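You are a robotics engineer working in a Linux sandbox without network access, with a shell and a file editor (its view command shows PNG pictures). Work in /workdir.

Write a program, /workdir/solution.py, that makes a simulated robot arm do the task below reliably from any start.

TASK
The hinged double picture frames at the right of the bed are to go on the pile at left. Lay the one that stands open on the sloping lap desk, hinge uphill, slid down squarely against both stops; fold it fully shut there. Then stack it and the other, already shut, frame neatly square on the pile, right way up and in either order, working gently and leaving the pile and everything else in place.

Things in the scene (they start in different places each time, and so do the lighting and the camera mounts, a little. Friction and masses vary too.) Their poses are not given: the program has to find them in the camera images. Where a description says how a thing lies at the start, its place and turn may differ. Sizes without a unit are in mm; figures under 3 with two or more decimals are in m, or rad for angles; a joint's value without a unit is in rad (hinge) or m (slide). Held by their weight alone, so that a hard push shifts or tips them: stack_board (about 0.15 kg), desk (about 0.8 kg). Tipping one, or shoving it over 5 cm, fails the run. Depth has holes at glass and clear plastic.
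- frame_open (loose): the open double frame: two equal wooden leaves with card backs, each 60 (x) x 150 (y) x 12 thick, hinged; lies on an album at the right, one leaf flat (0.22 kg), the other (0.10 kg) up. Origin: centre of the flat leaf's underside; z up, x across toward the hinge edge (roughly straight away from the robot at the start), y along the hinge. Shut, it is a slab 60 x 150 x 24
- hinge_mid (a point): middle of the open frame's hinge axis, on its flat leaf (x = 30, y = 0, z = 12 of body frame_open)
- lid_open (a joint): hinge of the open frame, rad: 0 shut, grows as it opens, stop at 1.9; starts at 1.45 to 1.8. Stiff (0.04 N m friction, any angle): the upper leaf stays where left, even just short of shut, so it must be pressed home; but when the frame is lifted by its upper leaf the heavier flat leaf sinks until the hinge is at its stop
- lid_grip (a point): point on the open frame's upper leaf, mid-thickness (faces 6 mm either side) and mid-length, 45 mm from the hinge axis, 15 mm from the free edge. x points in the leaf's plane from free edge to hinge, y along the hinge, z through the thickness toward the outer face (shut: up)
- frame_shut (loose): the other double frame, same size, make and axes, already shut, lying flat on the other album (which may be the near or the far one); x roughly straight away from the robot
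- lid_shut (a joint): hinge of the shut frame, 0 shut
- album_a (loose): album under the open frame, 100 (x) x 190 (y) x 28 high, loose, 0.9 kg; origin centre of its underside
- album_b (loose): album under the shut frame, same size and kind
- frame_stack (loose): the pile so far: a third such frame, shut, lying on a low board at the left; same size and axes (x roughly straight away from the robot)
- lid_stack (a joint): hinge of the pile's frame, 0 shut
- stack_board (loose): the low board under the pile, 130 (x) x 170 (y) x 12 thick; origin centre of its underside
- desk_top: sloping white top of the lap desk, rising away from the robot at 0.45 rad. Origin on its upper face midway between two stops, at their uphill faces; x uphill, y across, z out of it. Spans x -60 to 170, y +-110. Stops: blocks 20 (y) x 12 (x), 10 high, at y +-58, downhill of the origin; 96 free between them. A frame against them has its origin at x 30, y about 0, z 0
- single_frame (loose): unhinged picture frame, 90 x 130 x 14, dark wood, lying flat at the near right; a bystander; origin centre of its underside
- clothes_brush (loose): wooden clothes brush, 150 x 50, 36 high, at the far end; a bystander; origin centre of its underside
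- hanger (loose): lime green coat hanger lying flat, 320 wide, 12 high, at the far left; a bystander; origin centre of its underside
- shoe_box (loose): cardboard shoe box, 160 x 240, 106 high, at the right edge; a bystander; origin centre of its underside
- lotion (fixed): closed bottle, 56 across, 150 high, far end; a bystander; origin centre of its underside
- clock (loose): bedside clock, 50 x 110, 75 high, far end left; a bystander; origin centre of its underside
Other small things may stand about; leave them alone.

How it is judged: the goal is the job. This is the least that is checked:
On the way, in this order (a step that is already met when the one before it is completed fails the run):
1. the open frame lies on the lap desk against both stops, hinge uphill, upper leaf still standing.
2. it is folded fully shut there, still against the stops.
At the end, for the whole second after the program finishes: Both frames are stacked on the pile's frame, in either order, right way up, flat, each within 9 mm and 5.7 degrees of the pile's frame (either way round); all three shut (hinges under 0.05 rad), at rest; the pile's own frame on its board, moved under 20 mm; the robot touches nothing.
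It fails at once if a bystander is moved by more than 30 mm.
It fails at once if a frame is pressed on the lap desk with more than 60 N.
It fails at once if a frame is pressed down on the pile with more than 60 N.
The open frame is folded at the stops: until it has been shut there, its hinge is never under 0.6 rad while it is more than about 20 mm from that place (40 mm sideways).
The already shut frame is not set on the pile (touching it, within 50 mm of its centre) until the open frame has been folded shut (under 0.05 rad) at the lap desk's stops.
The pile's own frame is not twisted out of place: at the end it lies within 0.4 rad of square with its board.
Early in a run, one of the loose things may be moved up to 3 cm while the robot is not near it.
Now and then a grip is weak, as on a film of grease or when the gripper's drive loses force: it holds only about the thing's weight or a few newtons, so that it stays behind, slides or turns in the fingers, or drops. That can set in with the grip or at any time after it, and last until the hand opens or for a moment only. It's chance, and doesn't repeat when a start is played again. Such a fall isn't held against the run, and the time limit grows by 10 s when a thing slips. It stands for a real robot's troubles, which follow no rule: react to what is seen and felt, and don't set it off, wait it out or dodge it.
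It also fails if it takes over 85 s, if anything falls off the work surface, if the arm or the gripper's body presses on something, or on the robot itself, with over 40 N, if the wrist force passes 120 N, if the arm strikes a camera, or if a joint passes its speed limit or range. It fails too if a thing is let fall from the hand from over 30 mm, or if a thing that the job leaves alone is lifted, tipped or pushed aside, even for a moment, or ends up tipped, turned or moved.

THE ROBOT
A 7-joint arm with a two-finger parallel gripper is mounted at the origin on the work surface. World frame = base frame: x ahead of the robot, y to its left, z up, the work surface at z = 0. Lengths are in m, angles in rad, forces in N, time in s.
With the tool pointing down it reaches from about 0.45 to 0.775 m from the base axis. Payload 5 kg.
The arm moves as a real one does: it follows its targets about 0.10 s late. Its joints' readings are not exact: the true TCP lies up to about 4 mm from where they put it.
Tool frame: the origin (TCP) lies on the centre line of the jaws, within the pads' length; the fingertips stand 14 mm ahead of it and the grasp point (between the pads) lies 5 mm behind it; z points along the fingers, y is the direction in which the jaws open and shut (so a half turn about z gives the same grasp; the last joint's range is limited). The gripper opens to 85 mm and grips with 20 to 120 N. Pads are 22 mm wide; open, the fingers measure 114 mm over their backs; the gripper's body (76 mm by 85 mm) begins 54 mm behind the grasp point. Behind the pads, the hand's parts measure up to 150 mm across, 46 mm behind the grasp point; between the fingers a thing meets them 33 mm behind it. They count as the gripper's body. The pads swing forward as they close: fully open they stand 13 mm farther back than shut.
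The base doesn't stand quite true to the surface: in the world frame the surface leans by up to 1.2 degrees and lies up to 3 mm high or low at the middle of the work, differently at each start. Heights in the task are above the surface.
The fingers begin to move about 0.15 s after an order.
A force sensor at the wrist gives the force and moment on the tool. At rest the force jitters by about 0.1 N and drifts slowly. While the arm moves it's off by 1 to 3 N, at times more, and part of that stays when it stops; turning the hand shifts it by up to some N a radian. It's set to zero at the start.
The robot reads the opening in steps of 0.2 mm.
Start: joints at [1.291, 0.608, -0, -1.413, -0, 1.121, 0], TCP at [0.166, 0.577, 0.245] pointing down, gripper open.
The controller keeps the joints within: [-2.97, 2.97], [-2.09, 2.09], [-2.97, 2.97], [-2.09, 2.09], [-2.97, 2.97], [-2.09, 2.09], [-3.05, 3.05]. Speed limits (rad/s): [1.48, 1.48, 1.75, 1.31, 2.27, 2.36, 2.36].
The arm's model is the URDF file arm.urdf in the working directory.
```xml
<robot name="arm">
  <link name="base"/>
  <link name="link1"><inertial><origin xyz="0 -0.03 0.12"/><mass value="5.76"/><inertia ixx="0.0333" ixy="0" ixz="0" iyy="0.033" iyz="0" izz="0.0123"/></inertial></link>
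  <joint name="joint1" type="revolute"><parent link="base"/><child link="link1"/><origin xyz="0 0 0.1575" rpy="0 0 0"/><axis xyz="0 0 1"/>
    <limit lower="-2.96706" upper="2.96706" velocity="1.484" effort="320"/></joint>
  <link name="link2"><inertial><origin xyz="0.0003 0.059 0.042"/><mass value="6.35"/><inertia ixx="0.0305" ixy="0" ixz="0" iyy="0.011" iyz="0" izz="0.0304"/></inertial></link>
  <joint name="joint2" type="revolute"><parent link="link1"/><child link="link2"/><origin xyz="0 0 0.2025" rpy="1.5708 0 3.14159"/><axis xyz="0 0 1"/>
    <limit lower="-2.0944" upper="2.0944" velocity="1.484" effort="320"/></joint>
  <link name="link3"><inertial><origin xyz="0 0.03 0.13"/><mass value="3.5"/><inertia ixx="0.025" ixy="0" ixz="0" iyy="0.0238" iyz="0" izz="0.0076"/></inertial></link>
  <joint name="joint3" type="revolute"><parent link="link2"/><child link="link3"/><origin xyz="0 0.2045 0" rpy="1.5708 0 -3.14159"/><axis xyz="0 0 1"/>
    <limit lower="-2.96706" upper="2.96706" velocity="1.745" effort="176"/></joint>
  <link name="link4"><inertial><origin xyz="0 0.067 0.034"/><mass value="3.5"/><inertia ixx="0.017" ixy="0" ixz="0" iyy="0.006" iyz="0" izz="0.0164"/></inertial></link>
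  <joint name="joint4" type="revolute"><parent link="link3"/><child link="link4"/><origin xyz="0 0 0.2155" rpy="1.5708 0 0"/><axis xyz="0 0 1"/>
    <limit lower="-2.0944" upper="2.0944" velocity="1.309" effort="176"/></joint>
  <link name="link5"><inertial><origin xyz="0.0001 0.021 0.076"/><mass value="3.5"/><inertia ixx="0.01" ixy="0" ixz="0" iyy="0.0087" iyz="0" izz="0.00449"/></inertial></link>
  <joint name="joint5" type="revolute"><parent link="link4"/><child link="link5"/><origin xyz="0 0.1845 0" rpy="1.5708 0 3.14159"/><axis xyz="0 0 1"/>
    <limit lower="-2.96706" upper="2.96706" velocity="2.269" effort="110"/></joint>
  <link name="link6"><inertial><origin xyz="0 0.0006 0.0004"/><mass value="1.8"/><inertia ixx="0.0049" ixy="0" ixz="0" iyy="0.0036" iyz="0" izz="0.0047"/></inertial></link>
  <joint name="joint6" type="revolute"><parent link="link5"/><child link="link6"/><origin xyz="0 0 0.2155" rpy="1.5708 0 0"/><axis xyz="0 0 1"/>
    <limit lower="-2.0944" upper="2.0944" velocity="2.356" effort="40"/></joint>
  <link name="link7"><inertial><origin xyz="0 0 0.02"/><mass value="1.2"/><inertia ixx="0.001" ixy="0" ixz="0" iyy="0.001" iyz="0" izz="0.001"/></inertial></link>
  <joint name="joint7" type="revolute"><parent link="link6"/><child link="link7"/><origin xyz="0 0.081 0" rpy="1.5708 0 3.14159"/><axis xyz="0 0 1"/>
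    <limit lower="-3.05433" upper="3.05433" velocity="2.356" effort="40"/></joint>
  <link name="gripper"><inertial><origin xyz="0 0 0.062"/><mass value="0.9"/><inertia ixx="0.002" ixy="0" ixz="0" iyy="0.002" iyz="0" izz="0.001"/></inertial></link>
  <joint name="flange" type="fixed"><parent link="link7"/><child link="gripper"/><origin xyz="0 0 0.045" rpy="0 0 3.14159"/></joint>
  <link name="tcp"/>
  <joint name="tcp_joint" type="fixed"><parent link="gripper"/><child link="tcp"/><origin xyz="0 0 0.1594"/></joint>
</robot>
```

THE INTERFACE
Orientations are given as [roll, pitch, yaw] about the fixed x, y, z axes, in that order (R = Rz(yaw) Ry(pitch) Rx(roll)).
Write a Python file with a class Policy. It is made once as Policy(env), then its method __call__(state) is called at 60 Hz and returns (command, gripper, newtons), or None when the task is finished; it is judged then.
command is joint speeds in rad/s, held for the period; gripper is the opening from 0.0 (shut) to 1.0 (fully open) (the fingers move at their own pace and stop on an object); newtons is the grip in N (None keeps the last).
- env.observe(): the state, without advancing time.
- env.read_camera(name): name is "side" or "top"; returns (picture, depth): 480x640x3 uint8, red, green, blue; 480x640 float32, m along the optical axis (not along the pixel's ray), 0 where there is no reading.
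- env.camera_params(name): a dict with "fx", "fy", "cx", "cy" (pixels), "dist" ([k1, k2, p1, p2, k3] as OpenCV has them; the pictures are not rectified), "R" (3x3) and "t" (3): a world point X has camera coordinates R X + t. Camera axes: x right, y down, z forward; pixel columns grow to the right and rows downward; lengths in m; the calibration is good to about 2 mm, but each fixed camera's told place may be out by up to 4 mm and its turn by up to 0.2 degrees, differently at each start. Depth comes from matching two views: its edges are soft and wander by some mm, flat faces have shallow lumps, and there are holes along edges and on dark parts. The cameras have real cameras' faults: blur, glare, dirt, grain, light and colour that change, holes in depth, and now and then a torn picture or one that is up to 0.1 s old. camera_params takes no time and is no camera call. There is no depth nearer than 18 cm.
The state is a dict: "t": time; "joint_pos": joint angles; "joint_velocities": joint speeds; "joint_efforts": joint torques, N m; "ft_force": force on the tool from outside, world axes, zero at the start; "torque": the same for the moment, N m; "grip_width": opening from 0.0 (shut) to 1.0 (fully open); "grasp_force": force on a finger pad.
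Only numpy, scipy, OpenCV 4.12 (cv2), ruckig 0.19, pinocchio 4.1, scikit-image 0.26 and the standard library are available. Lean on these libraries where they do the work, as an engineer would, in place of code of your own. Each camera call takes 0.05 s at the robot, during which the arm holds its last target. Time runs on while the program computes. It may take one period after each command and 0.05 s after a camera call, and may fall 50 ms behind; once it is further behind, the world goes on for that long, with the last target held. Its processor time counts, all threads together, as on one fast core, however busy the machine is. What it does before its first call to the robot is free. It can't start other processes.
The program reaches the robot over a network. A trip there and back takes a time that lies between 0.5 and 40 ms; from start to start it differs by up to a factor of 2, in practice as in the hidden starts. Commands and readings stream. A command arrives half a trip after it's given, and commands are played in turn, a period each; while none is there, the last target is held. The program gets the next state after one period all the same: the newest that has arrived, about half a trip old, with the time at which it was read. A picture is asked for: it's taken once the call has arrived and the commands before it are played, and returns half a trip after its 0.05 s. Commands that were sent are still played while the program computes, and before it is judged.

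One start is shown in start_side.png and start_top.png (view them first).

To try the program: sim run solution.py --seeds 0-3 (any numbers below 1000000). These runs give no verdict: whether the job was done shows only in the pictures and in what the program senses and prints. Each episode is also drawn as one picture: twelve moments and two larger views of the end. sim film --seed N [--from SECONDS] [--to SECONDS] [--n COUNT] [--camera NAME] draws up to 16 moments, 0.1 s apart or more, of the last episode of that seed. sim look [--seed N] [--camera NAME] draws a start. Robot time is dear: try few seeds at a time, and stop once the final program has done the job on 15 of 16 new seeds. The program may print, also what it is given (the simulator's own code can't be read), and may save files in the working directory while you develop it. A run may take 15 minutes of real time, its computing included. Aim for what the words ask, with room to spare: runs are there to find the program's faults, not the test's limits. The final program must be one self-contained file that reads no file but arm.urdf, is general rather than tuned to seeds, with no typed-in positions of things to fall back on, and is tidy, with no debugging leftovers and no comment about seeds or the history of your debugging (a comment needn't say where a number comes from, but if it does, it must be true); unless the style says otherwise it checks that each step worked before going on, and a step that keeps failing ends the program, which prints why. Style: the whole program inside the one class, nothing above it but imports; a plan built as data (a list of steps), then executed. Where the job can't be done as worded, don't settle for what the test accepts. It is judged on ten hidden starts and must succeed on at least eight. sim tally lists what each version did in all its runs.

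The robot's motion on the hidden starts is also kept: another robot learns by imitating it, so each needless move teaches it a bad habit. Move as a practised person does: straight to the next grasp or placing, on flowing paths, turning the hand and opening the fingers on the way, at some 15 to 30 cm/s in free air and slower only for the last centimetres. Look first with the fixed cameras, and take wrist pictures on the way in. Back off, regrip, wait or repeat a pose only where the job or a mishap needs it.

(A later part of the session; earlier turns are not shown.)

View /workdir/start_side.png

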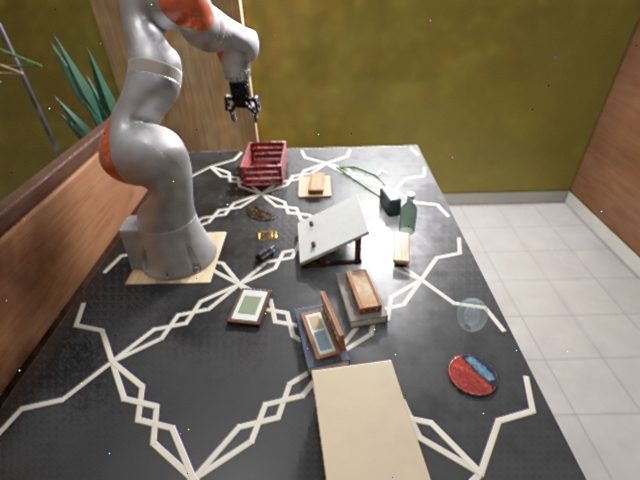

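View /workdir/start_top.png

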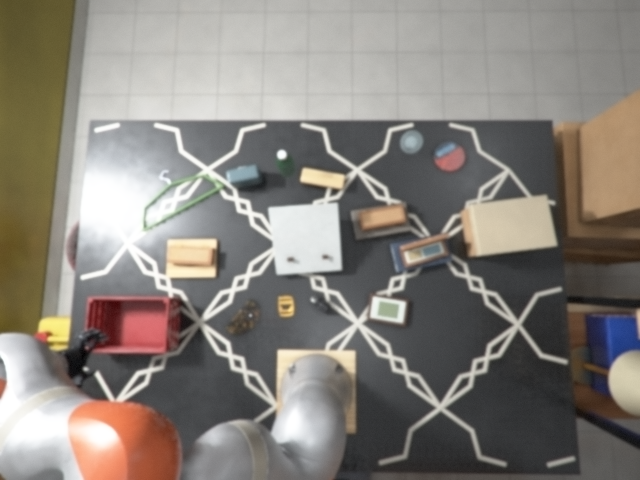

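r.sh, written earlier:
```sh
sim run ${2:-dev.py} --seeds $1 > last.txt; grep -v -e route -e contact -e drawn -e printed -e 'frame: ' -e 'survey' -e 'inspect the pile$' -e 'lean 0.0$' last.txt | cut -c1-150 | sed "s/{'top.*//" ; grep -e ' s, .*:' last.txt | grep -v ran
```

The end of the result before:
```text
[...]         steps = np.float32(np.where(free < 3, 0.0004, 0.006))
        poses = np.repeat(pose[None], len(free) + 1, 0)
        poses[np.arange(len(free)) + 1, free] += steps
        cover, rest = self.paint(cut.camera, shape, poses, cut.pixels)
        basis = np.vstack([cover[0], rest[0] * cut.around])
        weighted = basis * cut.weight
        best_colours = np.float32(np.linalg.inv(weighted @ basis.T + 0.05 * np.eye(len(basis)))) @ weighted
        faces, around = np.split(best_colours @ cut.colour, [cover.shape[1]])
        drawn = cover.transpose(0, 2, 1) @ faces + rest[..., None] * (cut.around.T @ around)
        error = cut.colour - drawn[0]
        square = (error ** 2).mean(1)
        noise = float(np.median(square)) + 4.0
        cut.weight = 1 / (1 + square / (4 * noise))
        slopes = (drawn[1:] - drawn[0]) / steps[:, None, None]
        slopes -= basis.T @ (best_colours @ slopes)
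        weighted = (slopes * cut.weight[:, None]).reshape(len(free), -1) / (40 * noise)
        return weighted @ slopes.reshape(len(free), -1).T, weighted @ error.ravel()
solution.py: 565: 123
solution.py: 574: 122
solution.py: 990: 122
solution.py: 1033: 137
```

```bash
cd /workdir && ls && cat r.sh inject.txt && sed -n 1,420p solution.py
```

```bash
cd /workdir && sed -n 420,800p solution.py
```

```bash
cd /workdir && sed -n 800,1200p solution.py; cat dev.py; sim tally
```

```text
arm.urdf
data
dev.py
endv.py
est.py
fake.py
fuzz.py
fz0.txt
fz100.txt
fz200.txt
fz300.txt
gate.py
grab.py
inject.txt
k.py
last.txt
lg.py
logs
mp.py
pics
pv.py
r.sh
s.png
sk.py
sol_bak.py
solution.py
sp.py
start_side.png
start_top.png
t.png
torn.py
tv.py
v.py
v2.py
v3.py
vis.py
zoom.py
sim run ${2:-dev.py} --seeds $1 > last.txt; grep -v -e route -e contact -e drawn -e printed -e 'frame: ' -e 'survey' -e 'inspect the pile$' -e 'lean 0.0$' last.txt | cut -c1-150 | sed "s/{'top.*//" ; grep -e ' s, .*:' last.txt | grep -v ran
{1:(1.2,0.05,.0012),3:(1.2,0.04,.001)}
from collections import Counter, deque
from types import SimpleNamespace as Bag

import cv2
import numpy as np
import pinocchio as pin
from scipy.interpolate import BPoly, CubicSpline
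from scipy.ndimage import gaussian_filter1d
from scipy.spatial import cKDTree
from scipy.spatial.transform import Rotation


class Policy:
    """Folds the open picture frame on the lap desk, then stacks both frames on the pile.

    Everything is expressed in the surface frame: the base frame turned so that the work surface is z = 0.
    A thing's pose is [x, y, z, roll, pitch, yaw, hinge]. A hand pose is a 4 x 4 matrix at the TCP, with
    x along the jaws' travel and z back towards the wrist. The steps of the plan are generators that
    yield once a control period, while the arm follows the track of joint targets that they lay out.
    """

    class Mishap(Exception):
        """A step did not work. Names the thing to look for, if that is not the step's own frame."""

        def __init__(self, why, thing=None):
            super().__init__(why)
            self.thing = thing

    X, Y, Z, ROLL, PITCH, YAW, HINGE = range(7)
    UP = np.array([0.0, 0.0, 1.0])
    RATE = 60
    TRIES = 4
    SEEN = 0.4  # least agreement with the depth pictures for a thing to count as seen

    # The things
    WIDTH, LENGTH, LEAF, SLAB, BORDER = 0.060, 0.150, 0.012, 0.024, 0.008
    HINGE_AT = np.array([0.030, 0.0, 0.012])
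    HINGE_STOP = 1.9
    SLOPE, ALBUM, BOARD = 0.45, 0.028, 0.012
    MIDDLE = np.array([0.55, 0.0, 0.0])  # of the work area

    # The robot
    SHOULDER = np.array([0.0, 0.0, 0.36, 1.0])
    WRIST_TO_TCP = 0.2854
    NEAREST, FARTHEST = 0.419, 0.812  # from shoulder to wrist
    JOINT_RANGE = np.array([2.97, 2.09, 2.97, 2.09, 2.97, 2.09, 3.05])
    JOINT_SPEED = np.array([1.48, 1.48, 1.75, 1.31, 2.27, 2.36, 2.36])
    HAND_TO_TOOL = np.array([[0, 1, 0, 0], [1, 0, 0, 0], [0, 0, -1, 0], [0, 0, 0, 1.0]])
    STROKE, PAD_WIDTH, PAD_THICKNESS = 0.085, 0.022, 0.007
    GRIP = 25.0

    # The way of moving
    CRUISE, NEAR, SLOW, CREEP = 0.28, 0.12, 0.018, 0.007  # the arm is stiff, so hard contacts are met at a creep
    ACCELERATION = 0.8
    TURN_RADIUS = 0.22  # path length that a radian of the hand's turning counts for
    CLEARANCE = 0.025
    GIVE = 0.07  # how far the hinge closes as the open frame lands on the desk
    BEZIER = BPoly(np.eye(6)[:, None], [0, 1])(np.linspace(0, 1, 81)[1:])

    def __init__(self, env):
        cv2.setNumThreads(1)
        self.model = pin.buildModelFromUrdf('arm.urdf')
        self.data = self.model.createData()
        self.tcp = self.model.getFrameId('tcp')
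        self.random = np.random.default_rng(0)
        self.shapes = self.make_shapes()
        self.env = env
        self.cameras = {'top': self.make_camera('top', blur=1.2, doubt=[0.0025, 0.0025]),
                        'side': self.make_camera('side', blur=0.7, doubt=[0.003, 0.006])}
        self.base = np.eye(4)
        self.state = self.target = self.held = None
        self.wrenches = deque([np.zeros(6)] * 14, maxlen=14)
        self.track = np.empty((0, 7))
        self.to_go = np.empty(0)
        self.opening = self.STROKE
        self.desk = self.pile = self.scenery = None
        self.frames, self.stacked = [], []
        self.trim = 0.0  # sideways correction of a placing, from how the last one came out
        self.plan = [Bag(name='survey the bed', action=self.survey, thing=None)]
        self.script = self.run()

    def __call__(self, state):
        self.state = state
        self.wrenches.append((np.array([state['ft_force'], state['torque']]) @ self.base[:3, :3].T).ravel())
        if self.target is None:
            self.target = np.array(state['joint_pos'], float)
        if next(self.script, 'finished') == 'finished':
            return None
        speeds = np.zeros(7)
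        if len(self.track):
            limit = 0.9 * self.JOINT_SPEED
            speeds = np.clip((self.track[0] - self.target) * self.RATE, -limit, limit)
            self.target = self.target + speeds / self.RATE
            self.track, self.to_go = self.track[1:], self.to_go[1:]
        return speeds, self.opening / self.STROKE, self.GRIP

    # ---------------------------------------------------------------- the plan

    def make_plan(self):
        """The steps that are left, given how the frames lie."""
        plan = []
        for frame in self.frames:
            steps = []
            if frame.ajar:
                steps += [('press the leaf home', self.press_home)]
            if frame.shape == 'open':
                steps += [('take by the upper leaf', self.take_by_leaf),
                          ('lay against the stops', self.lay_on_desk),
                          ('fold shut', self.fold),
                          ('take from the desk', self.take_from_desk),
                          ('set on the pile', self.stack)]
            elif frame not in self.stacked:
                steps += [('take by the sides', self.take_by_sides),
                          ('set on the pile', self.stack)]
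            plan += [Bag(name=f'{frame.name}: {name}', action=action, thing=frame) for name, action in steps]
        return plan + [Bag(name='inspect the pile', action=self.inspect, thing=self.frames[-1])]

    def run(self):
        """Execute the plan. A mishap replaces it by a fresh look at the scene, from which it is made anew."""
        failures = Counter()
        while self.plan:
            step = self.plan.pop(0)
            self.note(step.name)
            try:
                yield from step.action(step.thing)
            except self.Mishap as mishap:
                failures[step.name] += 1
                print(f'{self.state["t"]:.1f} s, {step.name}: {mishap}')
                yield from self.brake()
                if failures[step.name] >= self.TRIES:
                    print(f'Giving up: "{step.name}" failed {self.TRIES} times.')
                    return
                thing = mishap.thing or step.thing
                self.plan = [Bag(name=f'{thing.name}: find again', action=self.recover, thing=thing) if thing else step]

    def note(self, *a):
        pass

    # ---------------------------------------------------------------- the steps

    def survey(self, _):
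        """Find the desk, the pile at its left and the two frames at its right."""
        self.frames, views = [], self.pictures()
        self.level(views)
        points = self.cloud(views[0], 2)

        def find(name, shape, points, height, pose):
            """Try the pose, moved in x and y, at every spot of the given height; fit the best."""
            guesses = self.guesses(points[np.abs(points[:, 2] - height) < 0.005], pose, np.arange(-0.75, 0.8, 0.15))
            spread = self.spread(shape) + [0, 0, 0.004 * (shape == 'desk'), 0, 0, 0, 0]
            pose, score = yield from self.search(shape, guesses, spread, views if shape == 'open' else views[:1], 6)
            if score < self.SEEN:
                raise self.Mishap(f'the {name} is not to be seen')
            # ajar: its leaf may need pressing home; lost: a search for it has failed; strayed: it has had a mishap
            thing = Bag(name=name, shape=shape, shifts={}, depths={}, ajar=False, lost=False, strayed=False)
            yield from self.refine(thing, pose, views)
            self.note(name, thing.pose, score, thing.shifts)
            return thing

        self.desk = yield from find('desk', 'desk', points, 0.09, [-0.06, 0, 0.06, 0, -self.SLOPE, 0, 0])
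        aside = points[:, 1] - self.desk.pose[self.Y]
        left, right = points[aside > 0.12], points[aside < -0.12]
        self.frames = [
            (yield from find('open frame', 'open', right, self.ALBUM + self.LEAF, [0, 0, self.ALBUM, 0, 0, 0, 1.62])),
            (yield from find('shut frame', 'shut', right, self.ALBUM + self.SLAB, [0, 0, self.ALBUM, 0, 0, 0, 0]))]
        for camera in self.cameras.values():
            camera.shift = np.mean([frame.shifts[camera.name] for frame in self.frames], axis=0)
        self.pile = yield from find('pile', 'pile', left, self.BOARD + self.SLAB, [0, 0, self.BOARD, 0, 0, 0, 0])
        for frame in self.frames:
            own = (np.abs(self.local(frame.pose, points)[:, :2]) < [0.075, 0.09]).all(1)
            points[own, 2] = np.minimum(points[own, 2], self.ALBUM)
        self.scenery = points[(points[:, 2] > 0.008) & ~self.encloses(self.desk, points, 0.01, 0.01)]
        self.plan = self.make_plan()

    def take_by_leaf(self, frame):
        """Straddle the upper leaf, looking on the way in whether the frame is still where it was."""
        self.opening = 0.052
        self.approach(frame, self.leaf_grip, self.desk_place(0.0), 0.05)
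        yield from self.travel(until=0.09)
        if (yield from self.follow(frame, self.pictures('side'))):
            yield from self.brake()
            self.approach(frame, self.leaf_grip, self.desk_place(0.0), 0.05)
        yield from self.travel()
        yield from self.grasp(frame, self.LEAF, self.look_ahead)

    def look_ahead(self, views):
        """See whether anything that is needed later has been moved."""
        for thing in [self.desk, self.pile] + self.frames[1:]:
            yield from self.follow(thing, views)

    def lay_on_desk(self, frame):
        """Land uphill of the stops and slide down to them.

        The hanging leaf's free edge lands first and gives way softly, which tells just where the slope is."""
        run_in, early = 0.012, self.WIDTH * self.GIVE
        frame.pose[self.HINGE] = self.HINGE_STOP

        def head_for_desk():
            goal = self.lid(self.desk_place(run_in)) @ frame.grip
            normal = self.turn(self.desk.pose)[:, 2]
            above, near, below = (self.shift(*normal * z) @ goal for z in (0.022, early + 0.007, -0.006))
            self.glide(self.route(above, frame) + self.line(above, near, 0.05) + self.line(near, below, self.SLOW))
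            return goal

        goal = head_for_desk()
        yield from self.travel(until=0.06)
        if self.uncovered(self.desk, self.pictures('side')):
            yield from self.brake()
            yield from self.follow(self.desk, self.pictures())
            goal = head_for_desk()
        uphill, across, normal = self.turn(self.desk.pose).T
        yield from self.travel(until=0.024)
        touched = yield from self.feel('the desk', normal / 5.0, across / 0.14)
        self.note('touched', (touched - goal)[:3, 3] @ normal)
        if (touched - goal)[:3, 3] @ normal > early + 0.008:
            yield from self.halt()
            raise self.Mishap('the frame met the desk too early')
        laid = self.shift(*normal * (0.0008 - early)) @ touched
        flat, near, past = (self.shift(*uphill * -x) @ laid for x in (0.002, run_in - 0.005, run_in + 0.011))
        self.glide(self.line(self.hand(self.target), flat, self.SLOW) + self.line(flat, near, self.SLOW)
                   + self.line(near, past, 1.5 * self.CREEP))
        yield from self.travel(until=run_in + 0.008)
        seated = yield from self.feel('the stops', uphill / 2.5)
        yield from self.halt()
        self.note('slid', (seated - laid)[:3, 3] @ -uphill)
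        frame.pose, self.held = self.desk_place(0.0), None

    def fold(self, frame):
        """Open the fingers, sweep the leaf over with the uphill fingertip and press it home."""
        opening, lever = 0.046, 0.037
        start, place = self.hand(self.target), self.desk_place(0.0)
        seat = self.matrix(place)
        normal, leaf = seat[:3, 2], self.lid(place)[:3, 0]
        felt = (start @ np.linalg.inv(frame.grip) - self.lid(place))[:3] @ [*self.HINGE_AT, 1]
        seat[:3, 3] += felt - leaf * (felt @ normal) / (leaf @ normal)

        def pushing(hinge, tilt):
            """The hand, tilted uphill from the desk's normal, with an edge of that fingertip on the leaf's back."""
            outer_edge = self.PAD_THICKNESS * max(np.sin(tilt - hinge), 0)
            return (seat @ self.shift(*self.HINGE_AT) @ self.spin(y=hinge)
                    @ self.shift(-lever, 0, self.LEAF + outer_edge)
                    @ self.spin(y=tilt - hinge) @ self.shift(-opening / 2, 0, self.tip(opening)))

        tilts = np.arange(place[self.HINGE] - np.pi / 2, 0.8, 0.02)
        tilt = next((tilt for tilt in tilts if self.reach(pushing(0.0, tilt)) > self.NEAREST), tilts[-1])
        sweep = [pushing(*angles) for angles in np.linspace([place[self.HINGE], tilts[0]], [0.28, tilt], 24)]
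        shut = pushing(0.0, tilt)
        near, past = (self.shift(*normal * z) @ shut for z in (0.0055, -0.006))
        yield from self.release(opening, frame.width + 0.002)
        self.glide(self.line(start, sweep[0], 0.06) + [(pose, 0.09) for pose in sweep[1:]]
                   + self.line(sweep[-1], near, 1.5 * self.SLOW) + self.line(near, past, self.CREEP))
        yield from self.travel(until=0.017)
        frame.shape, frame.shifts, frame.ajar = 'shut', dict(self.desk.shifts), True
        pressed = yield from self.feel('the shutting of the leaf', normal / 4.0)
        yield from self.halt()
        height = (pressed - shut)[:3, 3] @ normal
        self.note('pressed', height, tilt, seat[:3, 3] - place[:3])
        frame.pose = np.r_[seat[:3, 3] + height * normal, place[3:6], 0.0]
        if height > 0.009:
            raise self.Mishap('the leaf stopped short of shut')
        frame.ajar = False

    def take_from_desk(self, frame):
        """Hop from the pressed leaf to a grip across the frame, with the downhill finger between the stops."""
        normal = self.turn(frame.pose)[:, 2]
        start, goal = self.hand(self.target), self.aim_grip(frame, self.side_grip, self.pile_place())
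        above = goal @ self.shift(z=self.SLAB / (goal[:3, 2] @ normal))
        self.glide(self.curve(start, normal * 0.03, above, goal[:3, 2] * 0.015, 1.5 * self.NEAR)
                   + self.line(above, goal, 0.7 * self.NEAR))
        yield from self.pause(0.05)
        self.opening = self.STROKE
        yield from self.travel()
        yield from self.grasp(frame, self.WIDTH, self.check_pile)

    def take_by_sides(self, frame):
        yield from self.release(self.STROKE, self.WIDTH)
        self.approach(frame, self.side_grip, self.pile_place(), 0.03)
        yield from self.travel()
        yield from self.grasp(frame, self.WIDTH, None if self.over_pile(frame.pose, 0.15) else self.check_pile)

    def stack(self, frame):
        """Lower the frame onto the pile until it is felt to rest there, and let go."""
        place = self.pile_place()
        goal = self.lid(place) @ self.shift(x=self.trim) @ frame.grip
        above, near, close, below = (self.shift(z=z) @ goal for z in (0.022, 0.011, 0.004, -0.012))
        self.glide(self.route(above, frame) + self.line(above, near, 0.06) + self.line(near, close, self.SLOW)
                   + self.line(close, below, self.CREEP))
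        yield from self.travel(until=0.028)
        touched = yield from self.feel('the pile', self.UP / 2.5)
        yield from self.halt()
        self.note('touched', (touched - goal)[:3, 3])
        if (touched - goal)[self.Z, 3] > 0.007:
            raise self.Mishap('the frame met the pile too early')
        self.opening, self.held = self.STROKE, None
        frame.pose, frame.shifts = place, dict(self.pile.shifts)
        self.stacked.append(frame)
        for other in self.frames:
            if other not in self.stacked:
                yield
                yield from self.follow(other, self.pictures())
        yield from self.release(self.STROKE, self.WIDTH + 0.006)

    def check_pile(self, views):
        """See that the pile has not been moved and that the frame last set on it lies square."""
        if not self.stacked:
            if self.uncovered(self.pile, views):
                raise self.Mishap('the pile has been moved', self.pile)
            return
        frame = self.stacked[-1]
        score = yield from self.locate(frame, views)
        off = self.local(self.pile.pose, frame.pose[:3])
        self.note('stacked', score, off, frame.pose[self.YAW] - self.pile.pose[self.YAW])
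        if score < self.SEEN:
            raise self.Mishap(f'the {frame.name} is not to be seen on the pile', frame)
        self.trim = np.clip(self.trim - 0.4 * off[self.X], -0.005, 0.005)
        if not self.is_square(frame):
            raise self.Mishap(f'the {frame.name} lies askew on the pile', frame)

    def inspect(self, _):
        """Leave the pile, see that it is square, and report how the frames were seen to lie."""
        yield from self.withdraw(self.shift(z=0.10) @ self.spin(z=0.15) @ self.hand(self.target))
        yield from self.check_pile(self.pictures())
        for frame in self.stacked:
            x, y, _ = 1000 * self.local(self.pile.pose, frame.pose[:3])
            twist = np.degrees(np.arctan(np.tan(frame.pose[self.YAW] - self.pile.pose[self.YAW])))
            print(f'The {frame.name} is stacked: {x:+.1f} mm across, {y:+.1f} mm along, {twist:+.1f} degrees.')

    def recover(self, thing):
        """Put down whatever is still held, find the thing again and plan anew."""
        if self.held:
            if self.width() > self.held.width - 0.004:
                yield from self.press(self.UP, self.hand(self.target)[self.Z, 3] - 0.01)
            hand = self.hand(self.target)
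            self.held.pose[[self.X, self.Y, self.YAW]] = *hand[:2, 3], np.arctan2(hand[1, 0], hand[0, 0])
            self.held.ajar = self.held.shape == 'shut'
        self.opening, self.held = np.clip(self.width() + 0.02, 0.05, self.STROKE), None
        yield from self.pause(0.4)
        yield from self.find_again(thing)

    def press_home(self, frame):
        """A slip may leave a shut frame's stiff leaf ajar: press on its middle with the fingers closed."""
        self.opening = 0.0
        top = self.matrix(frame.pose)[:3] @ [0, 0, self.SLAB, 1]
        normal = self.turn(self.resting(frame.pose[None])[0])[:, 2]
        touching = self.shift(*top + self.tip(0.0) * self.UP) @ self.spin(z=frame.pose[self.YAW])
        above, near = (self.shift(*normal * z) @ touching for z in (0.025, 0.010))
        self.glide(self.route(above, frame) + self.line(above, near, self.NEAR / 3))
        yield from self.travel()
        yield from self.press(normal, 0.04)
        frame.ajar = False
        if not np.allclose(self.turn(frame.pose)[:, 2], normal):
            yield from self.find_again(frame)

    # ---------------------------------------------------------------- parts of steps

    def desk_place(self, uphill):
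        """The open frame on the desk, uphill of the stops, with its hinge a little short of fully open."""
        pose = self.desk.pose.copy()
        pose[:3] += self.turn(pose)[:, 0] * (self.WIDTH / 2 + uphill)
        pose[self.HINGE] = self.HINGE_STOP - self.GIVE
        return pose

    def pile_place(self):
        return self.pile.pose + np.r_[self.UP * self.SLAB * (len(self.stacked) + 1), np.zeros(4)]

    def over_pile(self, poses, within):
        return np.linalg.norm((poses - self.pile.pose)[..., :2], axis=-1) < within

    def is_square(self, frame):
        twist = frame.pose[self.YAW] - self.pile.pose[self.YAW]
        return self.over_pile(frame.pose, 0.007) and abs(np.sin(twist)) < 0.07

    def leaf_grip(self, lean):
        """Across the upper leaf's thickness, from its free edge and deep down."""
        return (self.shift(*self.HINGE_AT) @ self.spin(y=-np.pi / 2) @ self.shift(self.LEAF / 2, 0, 0.024)
                @ self.fingers(lean, self.LEAF))

    def side_grip(self, lean):
        """Across the shut frame's width, with the pads low enough to hold both leaves."""
        return self.shift(z=0.0055) @ self.fingers(lean, self.WIDTH)

    def choose_grip(self, grip, pose, place):
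        """The grip with the least lean that is free and within reach both at a frame's pose and at its place.

        Held square to the slope, the hand would often put the wrist nearer the shoulder than the elbow allows.
        Leaning it about the jaw axis gains that distance and keeps the pads flat on the frame."""
        things = self.obstacles(self.frames)

        def possible(hand):
            x, y, z = ((things - hand[:3, 3]) @ hand[:3, :3]).T
            at_body = (np.abs(x) < np.interp(z, [0.05, 0.07], [0.065, 0.08])) & (np.abs(y) < 0.044) & (z > 0.05)
            at_fingers = (np.abs(x) < 0.058) & (np.abs(y) < 0.014) & (z > 0.002)
            return self.NEAREST < self.reach(hand) < self.FARTHEST and (at_body | at_fingers).sum() < 3

        for offset in (0.0, 0.02, -0.02, 0.04, -0.04):
            for lean in sorted(np.arange(-45, 46) * 0.02, key=lambda lean: max(lean, -1.4 * lean)):
                hand = self.shift(y=offset) @ grip(lean)
                if possible(self.lid(pose) @ hand) and possible(self.lid(place) @ hand):
                    self.note('lean', lean + offset * 1000)
                    return hand
        raise self.Mishap('the frame is out of reach')

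    def aim_grip(self, frame, grip, place):
        """Choose a frame's grip and return the hand's pose for it, allowing for what the closing fingers will move.

        They draw a frame on the slope off the stops, never into them, and they right a leaf that leans far back."""
        pose = frame.pose.copy()
        pose[self.HINGE] -= np.clip(pose[self.HINGE] + pose[self.PITCH] - 1.65, 0, 0.15)
        across = self.turn(pose)[:, 0]
        pose[:3] += 0.007 * across[self.Z] * across
        frame.grip = self.choose_grip(grip, pose, place)
        return self.lid(pose) @ frame.grip

    def approach(self, frame, grip, place, run_in):
        """Lay out the way to a grip on a frame, coming in along the fingers."""
        goal = self.aim_grip(frame, grip, place)
        above = goal @ self.shift(z=run_in)
        self.glide(self.route(above, frame) + self.line(above, goal, self.NEAR / 3 if frame.strayed else self.NEAR))

    def grasp(self, frame, width, look):
```

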